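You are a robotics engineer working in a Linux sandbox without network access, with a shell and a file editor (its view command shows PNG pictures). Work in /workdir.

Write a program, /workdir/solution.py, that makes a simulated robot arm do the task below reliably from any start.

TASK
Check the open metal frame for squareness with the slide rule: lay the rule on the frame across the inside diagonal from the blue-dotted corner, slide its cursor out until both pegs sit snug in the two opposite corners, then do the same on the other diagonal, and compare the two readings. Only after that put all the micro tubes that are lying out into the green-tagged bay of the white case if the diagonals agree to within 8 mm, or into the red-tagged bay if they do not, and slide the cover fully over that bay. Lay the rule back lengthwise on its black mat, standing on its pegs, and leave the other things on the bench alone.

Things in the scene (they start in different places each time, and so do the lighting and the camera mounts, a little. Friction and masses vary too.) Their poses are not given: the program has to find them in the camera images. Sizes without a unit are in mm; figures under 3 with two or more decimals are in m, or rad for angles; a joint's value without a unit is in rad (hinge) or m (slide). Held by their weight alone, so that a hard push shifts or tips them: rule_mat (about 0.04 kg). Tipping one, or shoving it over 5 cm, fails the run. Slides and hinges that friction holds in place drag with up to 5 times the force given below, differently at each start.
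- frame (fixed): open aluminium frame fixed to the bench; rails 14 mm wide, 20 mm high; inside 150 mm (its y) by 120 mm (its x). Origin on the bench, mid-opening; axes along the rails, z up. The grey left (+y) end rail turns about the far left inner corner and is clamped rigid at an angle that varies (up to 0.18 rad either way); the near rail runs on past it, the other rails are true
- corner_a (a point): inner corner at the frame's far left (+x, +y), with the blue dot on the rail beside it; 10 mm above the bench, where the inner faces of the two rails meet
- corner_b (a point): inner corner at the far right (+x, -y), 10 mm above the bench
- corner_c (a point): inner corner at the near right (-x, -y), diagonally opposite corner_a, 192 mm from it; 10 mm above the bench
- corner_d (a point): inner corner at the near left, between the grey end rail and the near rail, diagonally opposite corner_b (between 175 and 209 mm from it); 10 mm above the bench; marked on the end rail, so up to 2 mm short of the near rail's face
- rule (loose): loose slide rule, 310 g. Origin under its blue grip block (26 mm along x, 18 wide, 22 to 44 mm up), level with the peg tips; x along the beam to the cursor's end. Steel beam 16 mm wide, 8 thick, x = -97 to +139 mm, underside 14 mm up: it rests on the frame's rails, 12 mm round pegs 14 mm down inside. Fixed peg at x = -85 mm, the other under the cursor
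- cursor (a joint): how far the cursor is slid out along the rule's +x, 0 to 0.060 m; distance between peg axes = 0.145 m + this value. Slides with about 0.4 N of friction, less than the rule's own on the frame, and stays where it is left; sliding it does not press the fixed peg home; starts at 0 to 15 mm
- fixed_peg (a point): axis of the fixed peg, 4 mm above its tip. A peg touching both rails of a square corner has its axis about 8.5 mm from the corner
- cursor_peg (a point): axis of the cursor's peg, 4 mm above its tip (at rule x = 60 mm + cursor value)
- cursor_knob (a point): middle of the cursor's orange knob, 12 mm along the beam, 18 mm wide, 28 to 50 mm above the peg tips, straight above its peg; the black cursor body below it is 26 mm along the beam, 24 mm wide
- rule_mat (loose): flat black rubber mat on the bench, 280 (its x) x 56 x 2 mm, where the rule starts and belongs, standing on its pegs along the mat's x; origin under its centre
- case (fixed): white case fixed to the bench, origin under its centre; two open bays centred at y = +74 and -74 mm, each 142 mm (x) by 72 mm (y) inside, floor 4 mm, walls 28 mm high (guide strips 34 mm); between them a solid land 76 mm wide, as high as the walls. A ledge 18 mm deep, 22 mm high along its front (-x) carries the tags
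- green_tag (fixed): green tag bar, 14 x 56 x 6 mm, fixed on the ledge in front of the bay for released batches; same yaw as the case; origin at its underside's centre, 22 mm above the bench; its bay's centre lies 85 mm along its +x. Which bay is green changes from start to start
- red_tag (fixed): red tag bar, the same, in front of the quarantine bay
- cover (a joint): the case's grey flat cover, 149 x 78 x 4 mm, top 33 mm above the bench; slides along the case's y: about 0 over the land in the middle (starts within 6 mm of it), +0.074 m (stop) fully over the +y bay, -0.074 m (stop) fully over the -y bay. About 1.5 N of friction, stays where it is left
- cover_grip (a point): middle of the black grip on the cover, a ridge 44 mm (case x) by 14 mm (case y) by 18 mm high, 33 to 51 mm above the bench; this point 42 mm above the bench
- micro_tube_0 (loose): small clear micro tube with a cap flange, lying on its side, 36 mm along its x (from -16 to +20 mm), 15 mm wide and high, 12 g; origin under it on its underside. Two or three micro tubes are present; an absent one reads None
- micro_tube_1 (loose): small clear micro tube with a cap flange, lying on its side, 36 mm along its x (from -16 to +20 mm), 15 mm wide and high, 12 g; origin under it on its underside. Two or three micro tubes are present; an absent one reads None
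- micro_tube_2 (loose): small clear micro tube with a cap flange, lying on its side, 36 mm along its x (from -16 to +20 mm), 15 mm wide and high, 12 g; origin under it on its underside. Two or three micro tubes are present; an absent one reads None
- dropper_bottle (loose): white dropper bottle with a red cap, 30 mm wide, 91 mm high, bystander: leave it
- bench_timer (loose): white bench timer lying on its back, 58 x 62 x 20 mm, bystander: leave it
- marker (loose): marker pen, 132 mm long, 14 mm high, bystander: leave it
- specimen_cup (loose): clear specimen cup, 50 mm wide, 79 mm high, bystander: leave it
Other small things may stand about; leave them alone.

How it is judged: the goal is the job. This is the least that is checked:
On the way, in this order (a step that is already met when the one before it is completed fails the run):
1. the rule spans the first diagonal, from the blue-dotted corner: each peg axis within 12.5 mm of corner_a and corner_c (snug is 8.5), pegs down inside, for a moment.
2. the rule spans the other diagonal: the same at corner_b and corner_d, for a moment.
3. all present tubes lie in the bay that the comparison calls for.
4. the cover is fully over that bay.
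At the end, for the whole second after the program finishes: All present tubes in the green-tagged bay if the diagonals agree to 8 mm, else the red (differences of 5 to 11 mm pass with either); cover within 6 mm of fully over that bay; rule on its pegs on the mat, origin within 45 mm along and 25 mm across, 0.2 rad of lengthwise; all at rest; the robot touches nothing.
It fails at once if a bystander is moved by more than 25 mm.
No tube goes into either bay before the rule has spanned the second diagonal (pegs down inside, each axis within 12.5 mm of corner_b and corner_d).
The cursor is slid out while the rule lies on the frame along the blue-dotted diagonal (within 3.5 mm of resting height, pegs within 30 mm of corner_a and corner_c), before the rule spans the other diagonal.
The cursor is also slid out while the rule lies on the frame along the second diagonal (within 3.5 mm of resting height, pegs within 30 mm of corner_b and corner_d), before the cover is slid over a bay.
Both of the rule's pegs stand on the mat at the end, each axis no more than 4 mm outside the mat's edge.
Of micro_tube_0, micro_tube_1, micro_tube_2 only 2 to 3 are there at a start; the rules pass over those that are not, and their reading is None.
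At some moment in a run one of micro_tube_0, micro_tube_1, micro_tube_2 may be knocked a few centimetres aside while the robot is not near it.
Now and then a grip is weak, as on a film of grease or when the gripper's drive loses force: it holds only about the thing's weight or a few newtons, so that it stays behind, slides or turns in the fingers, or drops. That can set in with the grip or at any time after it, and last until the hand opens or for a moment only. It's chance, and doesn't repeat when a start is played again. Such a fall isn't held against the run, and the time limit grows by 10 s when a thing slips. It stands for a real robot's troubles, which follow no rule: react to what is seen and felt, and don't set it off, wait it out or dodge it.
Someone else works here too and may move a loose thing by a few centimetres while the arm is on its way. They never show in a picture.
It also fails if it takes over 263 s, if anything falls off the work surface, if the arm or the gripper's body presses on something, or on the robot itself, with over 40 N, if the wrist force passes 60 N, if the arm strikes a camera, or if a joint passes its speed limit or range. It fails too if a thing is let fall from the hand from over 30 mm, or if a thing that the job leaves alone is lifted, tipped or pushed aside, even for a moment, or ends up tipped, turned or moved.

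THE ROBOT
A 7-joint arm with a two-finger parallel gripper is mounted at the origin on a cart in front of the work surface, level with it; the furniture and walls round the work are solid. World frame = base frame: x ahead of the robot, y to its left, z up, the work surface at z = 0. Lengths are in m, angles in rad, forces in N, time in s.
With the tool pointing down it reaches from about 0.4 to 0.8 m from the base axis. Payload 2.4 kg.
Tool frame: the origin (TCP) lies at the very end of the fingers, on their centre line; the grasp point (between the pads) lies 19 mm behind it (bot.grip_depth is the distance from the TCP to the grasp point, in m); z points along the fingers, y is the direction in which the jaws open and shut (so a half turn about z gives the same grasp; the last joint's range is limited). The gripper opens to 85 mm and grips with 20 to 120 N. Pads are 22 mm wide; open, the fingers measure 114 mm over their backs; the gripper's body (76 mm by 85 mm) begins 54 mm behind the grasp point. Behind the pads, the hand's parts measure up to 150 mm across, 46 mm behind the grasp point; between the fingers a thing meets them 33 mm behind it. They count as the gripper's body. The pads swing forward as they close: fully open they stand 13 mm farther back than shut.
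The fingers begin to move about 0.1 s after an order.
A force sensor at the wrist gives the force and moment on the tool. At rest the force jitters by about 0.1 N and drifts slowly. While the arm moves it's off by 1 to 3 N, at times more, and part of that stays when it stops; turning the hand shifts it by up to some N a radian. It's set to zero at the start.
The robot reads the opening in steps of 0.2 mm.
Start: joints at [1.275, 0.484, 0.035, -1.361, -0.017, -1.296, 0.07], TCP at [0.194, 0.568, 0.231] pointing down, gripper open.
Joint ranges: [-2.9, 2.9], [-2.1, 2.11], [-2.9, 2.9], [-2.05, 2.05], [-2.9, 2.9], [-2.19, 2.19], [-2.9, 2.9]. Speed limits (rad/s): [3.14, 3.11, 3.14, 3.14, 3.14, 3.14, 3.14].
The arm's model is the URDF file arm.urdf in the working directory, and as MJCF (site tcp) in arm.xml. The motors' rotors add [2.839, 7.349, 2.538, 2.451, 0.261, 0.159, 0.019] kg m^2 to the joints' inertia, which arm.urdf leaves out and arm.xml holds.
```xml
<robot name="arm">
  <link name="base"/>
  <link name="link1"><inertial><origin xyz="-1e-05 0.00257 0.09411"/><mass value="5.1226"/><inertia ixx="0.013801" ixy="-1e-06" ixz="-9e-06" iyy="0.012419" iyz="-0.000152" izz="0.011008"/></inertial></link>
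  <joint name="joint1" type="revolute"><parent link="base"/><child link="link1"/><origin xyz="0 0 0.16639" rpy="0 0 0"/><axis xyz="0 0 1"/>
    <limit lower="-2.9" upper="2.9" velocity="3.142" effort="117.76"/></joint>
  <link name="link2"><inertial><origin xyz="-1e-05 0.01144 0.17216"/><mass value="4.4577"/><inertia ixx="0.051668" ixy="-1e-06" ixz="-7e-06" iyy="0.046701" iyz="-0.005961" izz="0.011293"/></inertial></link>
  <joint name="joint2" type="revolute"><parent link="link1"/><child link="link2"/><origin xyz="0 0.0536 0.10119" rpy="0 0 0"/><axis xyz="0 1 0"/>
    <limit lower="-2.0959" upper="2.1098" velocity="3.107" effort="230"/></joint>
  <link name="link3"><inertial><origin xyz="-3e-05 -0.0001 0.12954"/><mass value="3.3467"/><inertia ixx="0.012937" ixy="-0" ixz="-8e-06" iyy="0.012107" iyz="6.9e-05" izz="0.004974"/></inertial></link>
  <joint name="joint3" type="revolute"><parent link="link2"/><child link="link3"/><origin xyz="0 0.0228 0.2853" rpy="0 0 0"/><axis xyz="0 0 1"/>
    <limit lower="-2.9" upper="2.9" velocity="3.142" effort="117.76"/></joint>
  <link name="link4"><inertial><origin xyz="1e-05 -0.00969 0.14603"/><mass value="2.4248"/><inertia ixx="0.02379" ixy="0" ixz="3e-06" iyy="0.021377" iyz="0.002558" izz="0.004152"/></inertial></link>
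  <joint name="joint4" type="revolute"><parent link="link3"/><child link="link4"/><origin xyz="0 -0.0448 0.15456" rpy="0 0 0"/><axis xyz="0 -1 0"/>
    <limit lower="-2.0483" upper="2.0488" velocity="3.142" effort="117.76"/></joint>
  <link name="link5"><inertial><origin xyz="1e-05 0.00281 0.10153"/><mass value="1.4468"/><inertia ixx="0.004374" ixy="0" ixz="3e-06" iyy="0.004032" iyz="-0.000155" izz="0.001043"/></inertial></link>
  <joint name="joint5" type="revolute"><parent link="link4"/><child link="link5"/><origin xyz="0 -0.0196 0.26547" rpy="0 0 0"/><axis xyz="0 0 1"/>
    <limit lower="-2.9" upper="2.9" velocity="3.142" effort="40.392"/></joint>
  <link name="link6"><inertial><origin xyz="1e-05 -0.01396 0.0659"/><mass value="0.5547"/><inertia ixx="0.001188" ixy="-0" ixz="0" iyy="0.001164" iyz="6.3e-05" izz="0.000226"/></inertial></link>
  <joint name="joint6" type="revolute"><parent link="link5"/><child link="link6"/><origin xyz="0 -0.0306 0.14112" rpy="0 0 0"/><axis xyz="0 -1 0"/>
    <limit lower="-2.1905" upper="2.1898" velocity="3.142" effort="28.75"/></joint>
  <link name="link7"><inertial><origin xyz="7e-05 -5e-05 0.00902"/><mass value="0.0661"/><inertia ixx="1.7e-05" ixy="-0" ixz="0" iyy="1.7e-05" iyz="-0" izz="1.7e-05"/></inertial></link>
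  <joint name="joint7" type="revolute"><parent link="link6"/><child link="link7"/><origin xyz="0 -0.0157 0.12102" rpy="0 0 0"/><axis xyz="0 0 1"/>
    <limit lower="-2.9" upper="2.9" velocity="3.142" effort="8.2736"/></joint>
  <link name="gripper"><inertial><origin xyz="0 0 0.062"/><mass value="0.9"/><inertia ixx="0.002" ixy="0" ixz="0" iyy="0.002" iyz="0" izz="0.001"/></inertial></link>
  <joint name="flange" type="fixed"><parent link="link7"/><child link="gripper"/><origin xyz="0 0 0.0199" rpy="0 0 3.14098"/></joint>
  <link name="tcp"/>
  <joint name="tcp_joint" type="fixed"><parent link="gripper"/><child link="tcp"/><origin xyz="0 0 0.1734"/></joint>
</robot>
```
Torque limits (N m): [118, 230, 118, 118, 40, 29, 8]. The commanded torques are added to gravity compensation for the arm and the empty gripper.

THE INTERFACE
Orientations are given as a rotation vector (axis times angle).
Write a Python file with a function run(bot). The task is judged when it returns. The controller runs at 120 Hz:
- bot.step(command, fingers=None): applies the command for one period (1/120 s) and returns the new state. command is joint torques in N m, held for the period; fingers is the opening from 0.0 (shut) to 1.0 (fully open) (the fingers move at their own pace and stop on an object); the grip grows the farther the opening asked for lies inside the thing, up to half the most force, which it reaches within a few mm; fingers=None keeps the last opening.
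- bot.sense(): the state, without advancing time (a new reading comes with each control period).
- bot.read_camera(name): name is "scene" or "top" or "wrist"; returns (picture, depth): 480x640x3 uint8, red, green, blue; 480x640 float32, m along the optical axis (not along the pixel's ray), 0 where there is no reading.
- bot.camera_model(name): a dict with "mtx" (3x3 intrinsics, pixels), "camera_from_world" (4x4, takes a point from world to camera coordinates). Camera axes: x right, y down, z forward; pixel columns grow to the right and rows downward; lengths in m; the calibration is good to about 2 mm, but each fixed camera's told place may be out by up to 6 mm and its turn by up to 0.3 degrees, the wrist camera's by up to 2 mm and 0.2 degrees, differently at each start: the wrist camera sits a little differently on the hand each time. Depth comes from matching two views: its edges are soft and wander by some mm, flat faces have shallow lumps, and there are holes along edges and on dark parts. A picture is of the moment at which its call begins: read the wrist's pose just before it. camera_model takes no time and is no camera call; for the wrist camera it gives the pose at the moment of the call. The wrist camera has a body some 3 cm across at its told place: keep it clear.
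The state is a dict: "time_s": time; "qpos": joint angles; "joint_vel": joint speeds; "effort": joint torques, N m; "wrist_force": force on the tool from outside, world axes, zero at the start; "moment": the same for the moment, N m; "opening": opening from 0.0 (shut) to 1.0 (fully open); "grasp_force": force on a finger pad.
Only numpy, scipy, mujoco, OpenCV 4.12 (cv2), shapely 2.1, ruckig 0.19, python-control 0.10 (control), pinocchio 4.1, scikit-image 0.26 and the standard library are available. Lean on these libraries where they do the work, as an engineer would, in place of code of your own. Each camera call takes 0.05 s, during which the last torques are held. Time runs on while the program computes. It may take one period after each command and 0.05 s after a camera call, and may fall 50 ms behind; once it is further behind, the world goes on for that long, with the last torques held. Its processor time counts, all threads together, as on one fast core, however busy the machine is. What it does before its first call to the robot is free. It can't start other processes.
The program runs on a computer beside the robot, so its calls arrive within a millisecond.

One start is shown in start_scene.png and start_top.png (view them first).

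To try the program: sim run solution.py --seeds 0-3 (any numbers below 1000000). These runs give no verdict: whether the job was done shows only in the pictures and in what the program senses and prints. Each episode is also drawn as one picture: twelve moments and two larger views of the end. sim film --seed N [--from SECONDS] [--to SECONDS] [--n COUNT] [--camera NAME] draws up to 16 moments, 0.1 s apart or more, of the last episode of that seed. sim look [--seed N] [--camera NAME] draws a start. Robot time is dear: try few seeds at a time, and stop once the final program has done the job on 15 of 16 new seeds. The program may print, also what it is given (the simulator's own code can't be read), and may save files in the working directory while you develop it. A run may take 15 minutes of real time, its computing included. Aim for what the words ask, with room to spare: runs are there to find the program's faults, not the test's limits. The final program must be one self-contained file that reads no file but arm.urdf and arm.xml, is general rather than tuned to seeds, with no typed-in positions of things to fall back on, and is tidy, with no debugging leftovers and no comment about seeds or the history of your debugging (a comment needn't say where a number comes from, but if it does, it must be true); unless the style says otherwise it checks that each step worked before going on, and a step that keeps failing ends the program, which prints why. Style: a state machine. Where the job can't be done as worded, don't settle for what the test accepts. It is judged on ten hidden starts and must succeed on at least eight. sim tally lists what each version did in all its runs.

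```bash
cd /workdir; ls -la; cat arm.xml; sim --help; nproc
```

View /workdir/start_scene.png

View /workdir/start_top.png

```text
total 880
drwxr-xr-x  3 agent agent   4096 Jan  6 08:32 .
drwxr-xr-x 23 root  root    4096 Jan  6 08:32 ..
-rw-r--r--  1 agent agent   3470 Jan  1  1970 arm.urdf
-rw-r--r--  1 agent agent   2407 Jan  1  1970 arm.xml
drwxr-xr-x  2 agent agent   4096 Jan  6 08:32 pics
-rw-r--r--  1 agent agent 406278 Jan  1  1970 start_scene.png
-rw-r--r--  1 agent agent 470314 Jan  1  1970 start_top.png
<mujoco model="arm">
  <compiler angle="radian" eulerseq="XYZ"/>
  <worldbody>
    <body name="link1" pos="0 0 0.16639" euler="0 0 0">
      <joint name="joint1" axis="0 0 1" range="-2.9 2.9" armature="2.84"/>
      <inertial pos="-1e-05 0.00257 0.09411" mass="5.1226" fullinertia="0.013801 0.012419 0.011008 -1e-06 -9e-06 -0.000152"/>
      <body name="link2" pos="0 0.0536 0.10119" euler="0 0 0">
        <joint name="joint2" axis="0 1 0" range="-2.0959 2.1098" armature="7.35"/>
        <inertial pos="-1e-05 0.01144 0.17216" mass="4.4577" fullinertia="0.051668 0.046701 0.011293 -1e-06 -7e-06 -0.005961"/>
        <body name="link3" pos="0 0.0228 0.2853" euler="0 0 0">
          <joint name="joint3" axis="0 0 1" range="-2.9 2.9" armature="2.54"/>
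          <inertial pos="-3e-05 -0.0001 0.12954" mass="3.3467" fullinertia="0.012937 0.012107 0.004974 -0 -8e-06 6.9e-05"/>
          <body name="link4" pos="0 -0.0448 0.15456" euler="0 0 0">
            <joint name="joint4" axis="0 -1 0" range="-2.0483 2.0488" armature="2.45"/>
            <inertial pos="1e-05 -0.00969 0.14603" mass="2.4248" fullinertia="0.02379 0.021377 0.004152 0 3e-06 0.002558"/>
            <body name="link5" pos="0 -0.0196 0.26547" euler="0 0 0">
              <joint name="joint5" axis="0 0 1" range="-2.9 2.9" armature="0.261"/>
              <inertial pos="1e-05 0.00281 0.10153" mass="1.4468" fullinertia="0.004374 0.004032 0.001043 0 3e-06 -0.000155"/>
              <body name="link6" pos="0 -0.0306 0.14112" euler="0 0 0">
                <joint name="joint6" axis="0 -1 0" range="-2.1905 2.1898" armature="0.159"/>
                <inertial pos="1e-05 -0.01396 0.0659" mass="0.5547" fullinertia="0.001188 0.001164 0.000226 -0 0 6.3e-05"/>
                <body name="link7" pos="0 -0.0157 0.12102" euler="0 0 0">
                  <joint name="joint7" axis="0 0 1" range="-2.9 2.9" armature="0.0186"/>
                  <inertial pos="7e-05 -5e-05 0.00902" mass="0.0661" fullinertia="1.7e-05 1.7e-05 1.7e-05 -0 0 -0"/>
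                  <body name="gripper" pos="0 0 0.0199" euler="0 0 3.14098">
                    <inertial pos="0 0 0.062" mass="0.9" diaginertia="0.002 0.002 0.001"/>
                    <site name="tcp" pos="0 0 0.1734"/>
                  </body>
                </body>
              </body>
            </body>
          </body>
        </body>
      </body>
    </body>
  </worldbody>
</mujoco>usage: sim [-h] {run,look,film,tally} ...

positional arguments:
  {run,look,film,tally}

options:
  -h, --help            show this help message and exit
4
```

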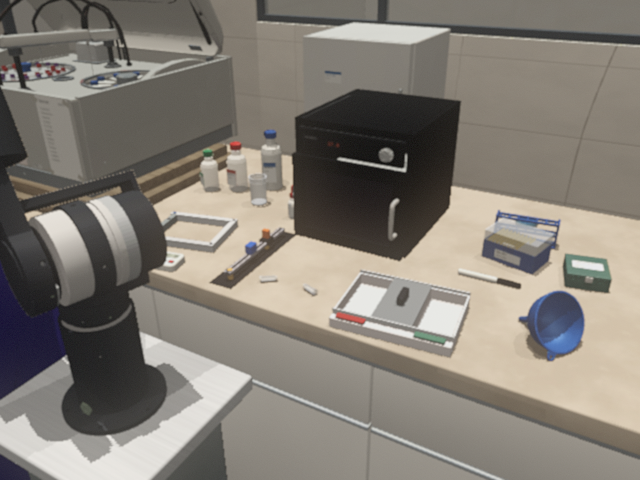

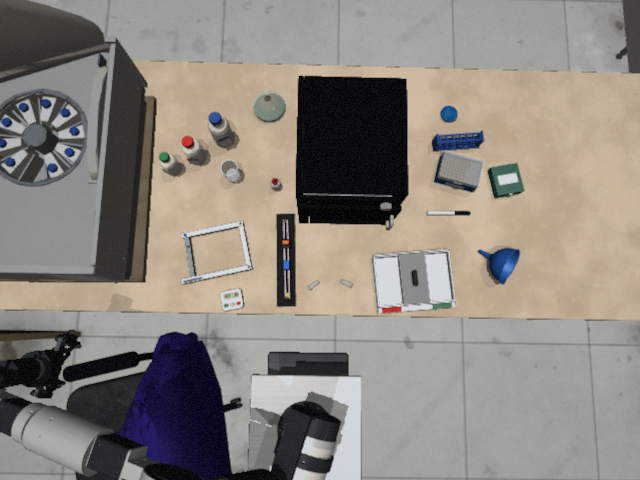

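```bash
cd /workdir; sim run --help; sim look --help; sim film --help; for s in 1 2 3 4 5 6; do sim look --seed $s --camera top; done; sim look --seed 1 --camera wrist; ls pics; python -V
```

```text
usage: sim run [-h] [--seeds SEEDS] [--film] program

positional arguments:
  program

options:
  -h, --help     show this help message and exit
  --seeds SEEDS
  --film
usage: sim look [-h] [--seed SEED] [--camera CAMERA]

options:
  -h, --help       show this help message and exit
  --seed SEED
  --camera CAMERA
usage: sim film [-h] [--seed SEED] [--from START] [--to STOP] [--n N]
                [--camera CAMERA]

options:
  -h, --help       show this help message and exit
  --seed SEED
  --from START
  --to STOP
  --n N
  --camera CAMERA
picture: /workdir/pics/look_1.png
picture: /workdir/pics/look_2.png
picture: /workdir/pics/look_3.png
picture: /workdir/pics/look_4.png
picture: /workdir/pics/look_5.png
picture: /workdir/pics/look_6.png
picture: /workdir/pics/look_7.png
look_1.png
look_2.png
look_3.png
look_4.png
look_5.png
look_6.png
look_7.png
Python 3.13.15
```

```bash
cd /workdir; python -c "
import cv2,numpy as np
im=[cv2.imread(f'pics/look_{i}.png') for i in range(1,8)]
print([i.shape for i in im])
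cv2.imwrite('m.png',np.vstack([np.hstack(im[0:2]),np.hstack(im[2:4]),np.hstack(im[4:6])]))"
```

View /workdir/m.png

View /workdir/pics/look_7.png

```text
[(480, 640, 3), (480, 640, 3), (480, 640, 3), (480, 640, 3), (480, 640, 3), (480, 640, 3), (480, 640, 3)]
```

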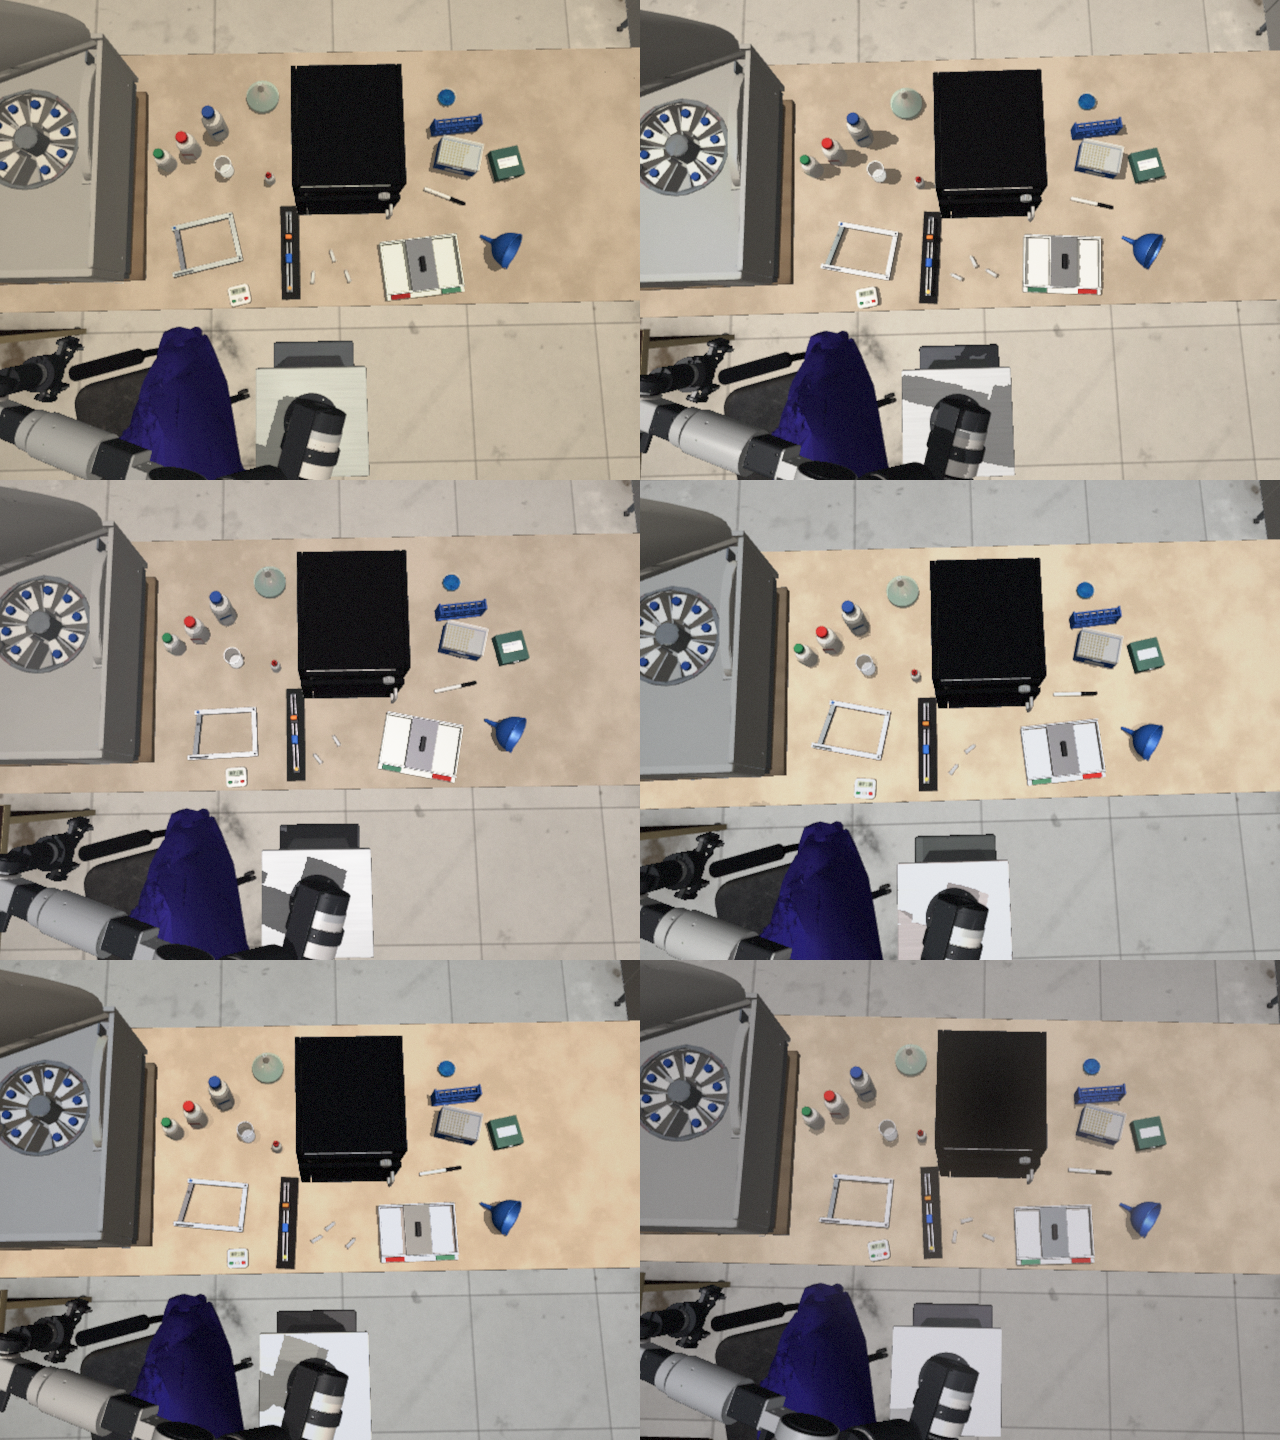

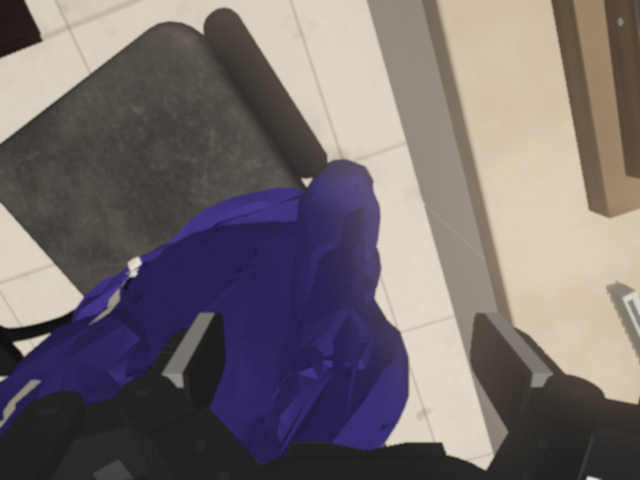

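```bash
cd /workdir; mkdir -p d; cat > p0.py <<'E'
import numpy as np, pickle, os
def run(bot):
    s=bot.sense(); print(s, bot.grip_depth, [a for a in dir(bot) if not a.startswith('__')])
    out={'s':s}
    for n in ['scene','top','wrist']:
        m=bot.camera_model(n); p,d=bot.read_camera(n); out[n]=(p,d,m)
        print(n,m['mtx'],np.linalg.inv(m['camera_from_world']).round(4))
    print(os.getcwd())
    pickle.dump(out,open('d/p0.pkl','wb'))
E
sim run p0.py --seeds 1; ls d pics
```

```text
seed 1: ran (1.45 s)
  peaks (forces smoothed over 0.04 s; joint_speed as a share of its limit): {'wrist_N': 0.03, 'joint_speed': 0.0}
  printed:
    {'time_s': 0.0, 'qpos': array([ 1.27469883,  0.48551539,  0.03536783, -1.36186766, -0.01701093,
           -1.29649818,  0.07009925]), 'joint_vel': array([-1.50539857e-03, -8.03267872e-05,  1.88618552e-03,  1.45772303e-03,
            1.04665055e-03,  1.36788686e-03,  7.69139769e-04]), 'effort': array([-7.35821799e-03, -3.50967334e+01, -1.53315900e+00,  1.42539553e+01,
           -6.09006599e-01, -1.82138497e-05,  8.77749026e-03]), 'wrist_force': array([0., 0., 0.]), 'moment': array([ 0.00228114, -0.00521915,  0.00154414]), 'grasp_force': 0.0, 'opening': 1.0009484777517563} 0.0187 ['MotionError', 'camera_model', 'grip_depth', 'read_camera', 'sense', 'step']
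    scene [[575.43997403   0.         315.0343776 ]
     [  0.         575.43997403 238.13956044]
     [  0.           0.           1.        ]] [[ 0.5114 -0.396   0.7626 -0.4302]
     [-0.8593 -0.2315  0.4561 -0.6105]
     [-0.0041 -0.8886 -0.4587  0.649 ]
     [ 0.      0.      0.      1.    ]]
    top [[503.12743169   0.         321.17449945]
     [  0.         503.12743169 236.06124435]
     [  0.           0.           1.        ]] [[-0.0191 -0.9902  0.138   0.3198]
     [-0.9998  0.0185 -0.0056 -0.022 ]
     [ 0.003  -0.1381 -0.9904  1.4871]
     [ 0.      0.      0.      1.    ]]
    wrist [[419.47757363   0.         322.31989369]
     [  0.         419.47757363 238.30237534]
     [  0.           0.           1.        ]] [[ 9.460e-01 -3.105e-01 -9.340e-02  2.079e-01]
     [-3.242e-01 -9.054e-01 -2.741e-01  6.407e-01]
     [ 5.000e-04  2.896e-01 -9.572e-01  3.732e-01]
     [ 0.000e+00  0.000e+00  0.000e+00  1.000e+00]]
    /workdir
1 run
d:
p0.pkl

pics:
look_1.png
look_2.png
look_3.png
look_4.png
look_5.png
look_6.png
look_7.png
```

```bash
cd /workdir; cat > a0.py <<'E'
import pickle,numpy as np,cv2,mujoco
import matplotlib
E
python a0.py; cat > a0.py <<'E'
import pickle,numpy as np,cv2,mujoco
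np.set_printoptions(precision=4,suppress=True)
o=pickle.load(open('d/p0.pkl','rb'))
m=mujoco.MjModel.from_xml_path('arm.xml');d=mujoco.MjData(m);d.qpos[:]=o['s']['qpos'];mujoco.mj_forward(m,d)
T=np.eye(4);T[:3,:3]=d.site_xmat[0].reshape(3,3);T[:3,3]=d.site_xpos[0];print(T)
print(np.linalg.inv(T)@np.linalg.inv(o['wrist'][2]['camera_from_world']));print(d.xpos, d.qfrc_bias)
def cloud(p,dp,m):
    K=m['mtx'];W=np.linalg.inv(m['camera_from_world']);v,u=np.mgrid[:480,:640]
    P=np.dstack([(u-K[0,2])/K[0,0]*dp,(v-K[1,2])/K[1,1]*dp,dp])@W[:3,:3].T+W[:3,3];return P
ims=[]
for n in['top','scene']:
    P=cloud(*o[n]);z=P[...,2]
    for lo,hi in[(-.02,.06),(-.1,.5)]:
        c=cv2.applyColorMap(np.clip((z-lo)/(hi-lo)*255,0,255).astype('u1'),cv2.COLORMAP_JET);c[o[n][1]==0]=0;ims.append(c)
    if n=='top':
        for u,v in[(207,245),(290,250),(330,270),(420,265),(350,130),(300,195),(395,195),(130,200),(90,200),(180,350),(290,208),(290,297),(320,303),(390,210),(268,178),(225,168),(240,295)]:print(u,v,P[v,u])
    else:
        for u,v in[(330,150),(330,200),(380,110),(395,220),(200,100),(200,150)]:print(u,v,P[v,u])
cv2.imwrite('m.png',np.vstack([np.hstack(ims[:2]),np.hstack(ims[2:])]))
E
python a0.py
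```

View /workdir/m.png

```text
[[ 0.3237  0.9462 -0.0006  0.1941]
 [ 0.9462 -0.3237 -0.0019  0.5673]
 [-0.002   0.     -1.      0.2303]
 [ 0.      0.      0.      1.    ]]
[[-0.0006 -0.9577 -0.2876  0.0737]
 [ 1.     -0.0007  0.0003 -0.0108]
 [-0.0005 -0.2876  0.9577 -0.143 ]
 [ 0.      0.      0.      1.    ]]
[[ 0.      0.      0.    ]
 [ 0.      0.      0.1664]
 [-0.0513  0.0156  0.2676]
 [-0.0342  0.1496  0.5199]
 [ 0.0301  0.2069  0.6559]
 [ 0.1147  0.4486  0.5831]
 [ 0.1791  0.5719  0.5446]
 [ 0.1942  0.5676  0.4236]
 [ 0.1942  0.5676  0.4037]] [  0.     -35.024   -1.5414  14.1853  -0.6168  -0.0046   0.    ]
207 245 [ 0.5067  0.3099 -0.0011]
290 250 [0.4858 0.0623 0.011 ]
330 270 [ 0.4256 -0.0547 -0.0036]
420 265 [ 0.433  -0.3162  0.0263]
350 130 [ 0.748  -0.1048  0.2967]
300 195 [0.6024 0.0229 0.2272]
395 195 [ 0.6019 -0.2229  0.2093]
130 200 [0.6228 0.5004 0.1119]
90 200 [0.5819 0.5224 0.3055]
180 350 [0.203  0.3813 0.0097]
290 208 [ 0.6149  0.0619 -0.0045]
290 297 [ 0.3484  0.0647 -0.0046]
320 303 [ 0.3292 -0.0232 -0.0047]
390 210 [ 0.3198 -0.022   1.4871]
268 178 [0.6964 0.1229 0.0438]
225 168 [0.7368 0.2548 0.0162]
240 295 [0.3566 0.2089 0.0138]
330 150 [ 0.6089 -0.0277  0.2482]
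330 200 [ 0.5996 -0.034   0.1357]
380 110 [ 0.787  -0.0604  0.299 ]
395 220 [ 0.6024 -0.1907  0.1228]
200 100 [0.7825 0.4866 0.2564]
200 150 [0.7714 0.4949 0.1128]
```

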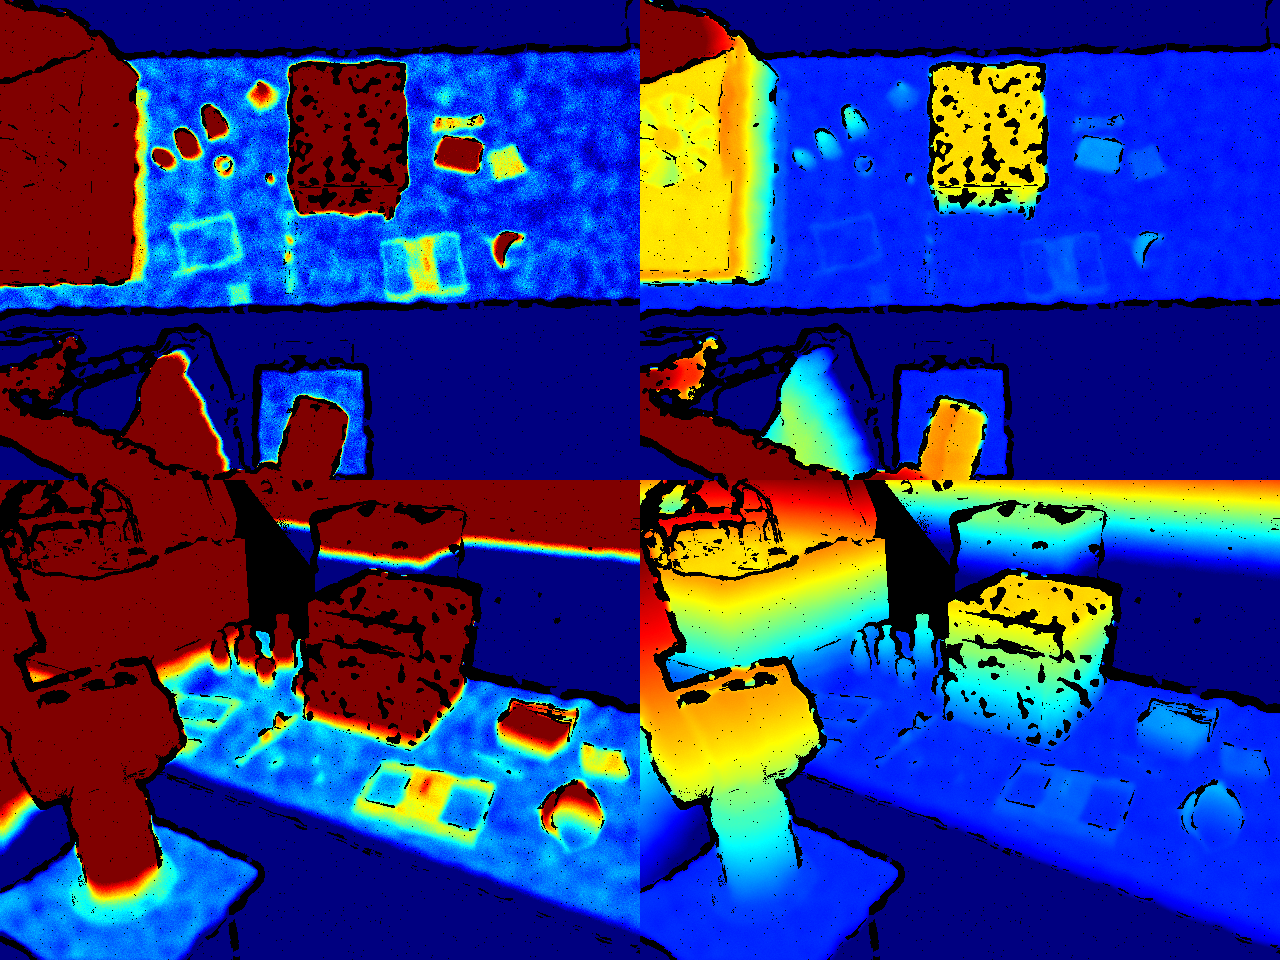

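```bash
cd /workdir; cat > a1.py <<'E'
import numpy as np,mujoco
from scipy.spatial.transform import Rotation as Ro
from scipy.optimize import least_squares
np.set_printoptions(precision=2,suppress=True)
m=mujoco.MjModel.from_xml_path('arm.xml');d=mujoco.MjData(m)
def ik(p,q3):
    R=np.diag([1.,-1,-1])
    def f(x):
        d.qpos[:]=np.insert(x,2,q3);mujoco.mj_kinematics(m,d)
        return np.r_[d.site_xpos[0]-p,Ro.from_matrix(R.T@d.site_xmat[0].reshape(3,3)).as_rotvec()]
    r=least_squares(f,[-q3*.8,.4,-1.9,0,-.9,0]);f(r.x);return d.qpos.copy(),d.xpos[4].copy(),r.cost<1e-10
for r in(.36,.38,.40,.43,.46):
  for q3 in(-1.5,-1.2,-.9,-.6,-.3,0,.3,.6,.9,1.2,1.5): print(r,*ik([r,0,.003],q3))
E
python a1.py
```

```text
0.36 [ 2.26 -1.11 -1.5  -2.22 -1.15 -1.35  1.31] [ 0.21 -0.37  0.42] True
0.36 [ 0.88  1.12 -1.2  -2.01  1.28 -1.07 -0.96] [0.19 0.33 0.5 ] True
0.36 [ 0.77  0.81 -0.9  -2.04  0.94 -0.77 -0.72] [0.18 0.24 0.6 ] True
0.36 [ 0.58  0.6  -0.6  -2.11  0.59 -0.61 -0.43] [0.17 0.16 0.65] True
0.36 [ 0.35  0.47 -0.3  -2.18  0.27 -0.53 -0.15] [0.16 0.1  0.67] True
0.36 [ 0.1   0.39  0.   -2.26 -0.   -0.49  0.1 ] [0.16 0.05 0.68] True
0.36 [-0.17  0.34  0.3  -2.34 -0.21 -0.49  0.3 ] [0.16 0.01 0.68] True
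0.36 [-0.43  0.32  0.6  -2.41 -0.38 -0.5   0.48] [ 0.16 -0.03  0.68] True
0.36 [-0.67  0.32  0.9  -2.47 -0.52 -0.53  0.66] [ 0.17 -0.07  0.67] True
0.36 [-0.91  0.37  1.2  -2.52 -0.66 -0.59  0.84] [ 0.17 -0.12  0.66] True
0.36 [-1.12  0.51  1.5  -2.55 -0.82 -0.73  1.05] [ 0.18 -0.2   0.63] True
0.38 [ 2.28 -1.15 -1.5  -2.17 -1.18 -1.39  1.29] [ 0.22 -0.37  0.41] True
0.38 [ 0.86  1.14 -1.2  -1.96  1.27 -1.09 -0.94] [0.2  0.33 0.49] True
0.38 [ 0.75  0.84 -0.9  -1.99  0.94 -0.8  -0.71] [0.19 0.24 0.59] True
0.38 [ 0.57  0.63 -0.6  -2.05  0.59 -0.64 -0.43] [0.18 0.16 0.64] True
0.38 [ 0.34  0.5  -0.3  -2.13  0.27 -0.55 -0.15] [0.17 0.1  0.66] True
0.38 [ 0.09  0.41  0.   -2.21 -0.   -0.52  0.09] [0.17 0.05 0.67] True
0.38 [-0.17  0.37  0.3  -2.29 -0.22 -0.51  0.3 ] [0.17 0.   0.67] True
0.38 [-0.43  0.35  0.6  -2.36 -0.39 -0.53  0.49] [ 0.17 -0.04  0.67] True
0.38 [-0.67  0.36  0.9  -2.42 -0.55 -0.56  0.67] [ 0.18 -0.08  0.67] True
0.38 [-0.91  0.42  1.2  -2.47 -0.7  -0.64  0.86] [ 0.18 -0.13  0.65] True
0.38 [-1.11  0.59  1.5  -2.5  -0.87 -0.81  1.06] [ 0.19 -0.22  0.61] True
0.4 [ 2.3  -1.18 -1.5  -2.12 -1.2  -1.43  1.26] [ 0.23 -0.37  0.39] True
0.4 [ 0.84  1.16 -1.2  -1.9   1.27 -1.11 -0.92] [0.21 0.33 0.48] True
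0.4 [ 0.73  0.86 -0.9  -1.94  0.94 -0.83 -0.7 ] [0.2  0.24 0.58] True
0.4 [ 0.56  0.66 -0.6  -2.    0.6  -0.66 -0.43] [0.19 0.16 0.63] True
0.4 [ 0.33  0.52 -0.3  -2.08  0.27 -0.58 -0.16] [0.19 0.1  0.65] True
0.4 [ 0.09  0.44  0.   -2.16 -0.   -0.54  0.09] [0.18 0.05 0.67] True
0.4 [-0.17  0.4   0.3  -2.23 -0.22 -0.54  0.3 ] [0.18 0.   0.67] True
0.4 [-0.43  0.38  0.6  -2.3  -0.41 -0.56  0.49] [ 0.19 -0.04  0.67] True
0.4 [-0.67  0.4   0.9  -2.37 -0.57 -0.6   0.68] [ 0.19 -0.09  0.66] True
0.4 [-0.9   0.47  1.2  -2.41 -0.73 -0.68  0.87] [ 0.19 -0.15  0.64] True
0.4 [-1.1   0.66  1.5  -2.45 -0.91 -0.88  1.07] [ 0.2  -0.24  0.59] True
0.43 [ 2.33 -1.23 -1.5  -2.04 -1.23 -1.48  1.22] [ 0.24 -0.36  0.37] True
0.43 [ 0.8   1.19 -1.2  -1.82  1.26 -1.14 -0.88] [0.23 0.32 0.47] True
0.43 [ 0.7   0.9  -0.9  -1.86  0.94 -0.87 -0.68] [0.22 0.25 0.57] True
0.43 [ 0.53  0.7  -0.6  -1.92  0.6  -0.71 -0.42] [0.21 0.17 0.62] True
0.43 [ 0.32  0.57 -0.3  -1.99  0.28 -0.62 -0.16] [0.2  0.1  0.65] True
0.43 [ 0.08  0.48  0.   -2.07 -0.   -0.58  0.08] [0.2  0.05 0.66] True
0.43 [-0.17  0.44  0.3  -2.15 -0.23 -0.58  0.3 ] [ 0.2  -0.    0.66] True
0.43 [-0.42  0.43  0.6  -2.23 -0.43 -0.6   0.49] [ 0.2  -0.05  0.66] True
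0.43 [-0.67  0.45  0.9  -2.29 -0.6  -0.65  0.68] [ 0.21 -0.1   0.65] True
0.43 [-0.89  0.54  1.2  -2.34 -0.78 -0.75  0.87] [ 0.21 -0.17  0.62] True
0.43 [-1.08  0.76  1.5  -2.37 -0.97 -0.98  1.07] [ 0.22 -0.26  0.56] True
0.46 [ 2.37 -1.27 -1.5  -1.95 -1.26 -1.52  1.18] [ 0.26 -0.36  0.36] True
0.46 [ 0.77  1.21 -1.2  -1.74  1.25 -1.17 -0.84] [0.24 0.32 0.46] True
0.46 [ 0.67  0.94 -0.9  -1.78  0.93 -0.91 -0.65] [0.23 0.25 0.55] True
0.46 [ 0.51  0.75 -0.6  -1.84  0.6  -0.75 -0.41] [0.22 0.17 0.61] True
0.46 [ 0.31  0.61 -0.3  -1.91  0.28 -0.66 -0.16] [0.22 0.11 0.64] True
0.46 [ 0.07  0.53  0.   -1.99 -0.   -0.62  0.08] [0.22 0.05 0.65] True
0.46 [-0.17  0.48  0.3  -2.07 -0.24 -0.62  0.29] [ 0.22 -0.    0.65] True
0.46 [-0.42  0.47  0.6  -2.14 -0.44 -0.64  0.49] [ 0.22 -0.06  0.65] True
0.46 [-0.66  0.51  0.9  -2.21 -0.63 -0.7   0.68] [ 0.22 -0.11  0.63] True
0.46 [-0.88  0.61  1.2  -2.26 -0.82 -0.82  0.87] [ 0.23 -0.18  0.6 ] True
0.46 [-1.06  0.85  1.5  -2.29 -1.01 -1.07  1.06] [ 0.24 -0.28  0.53] True
```

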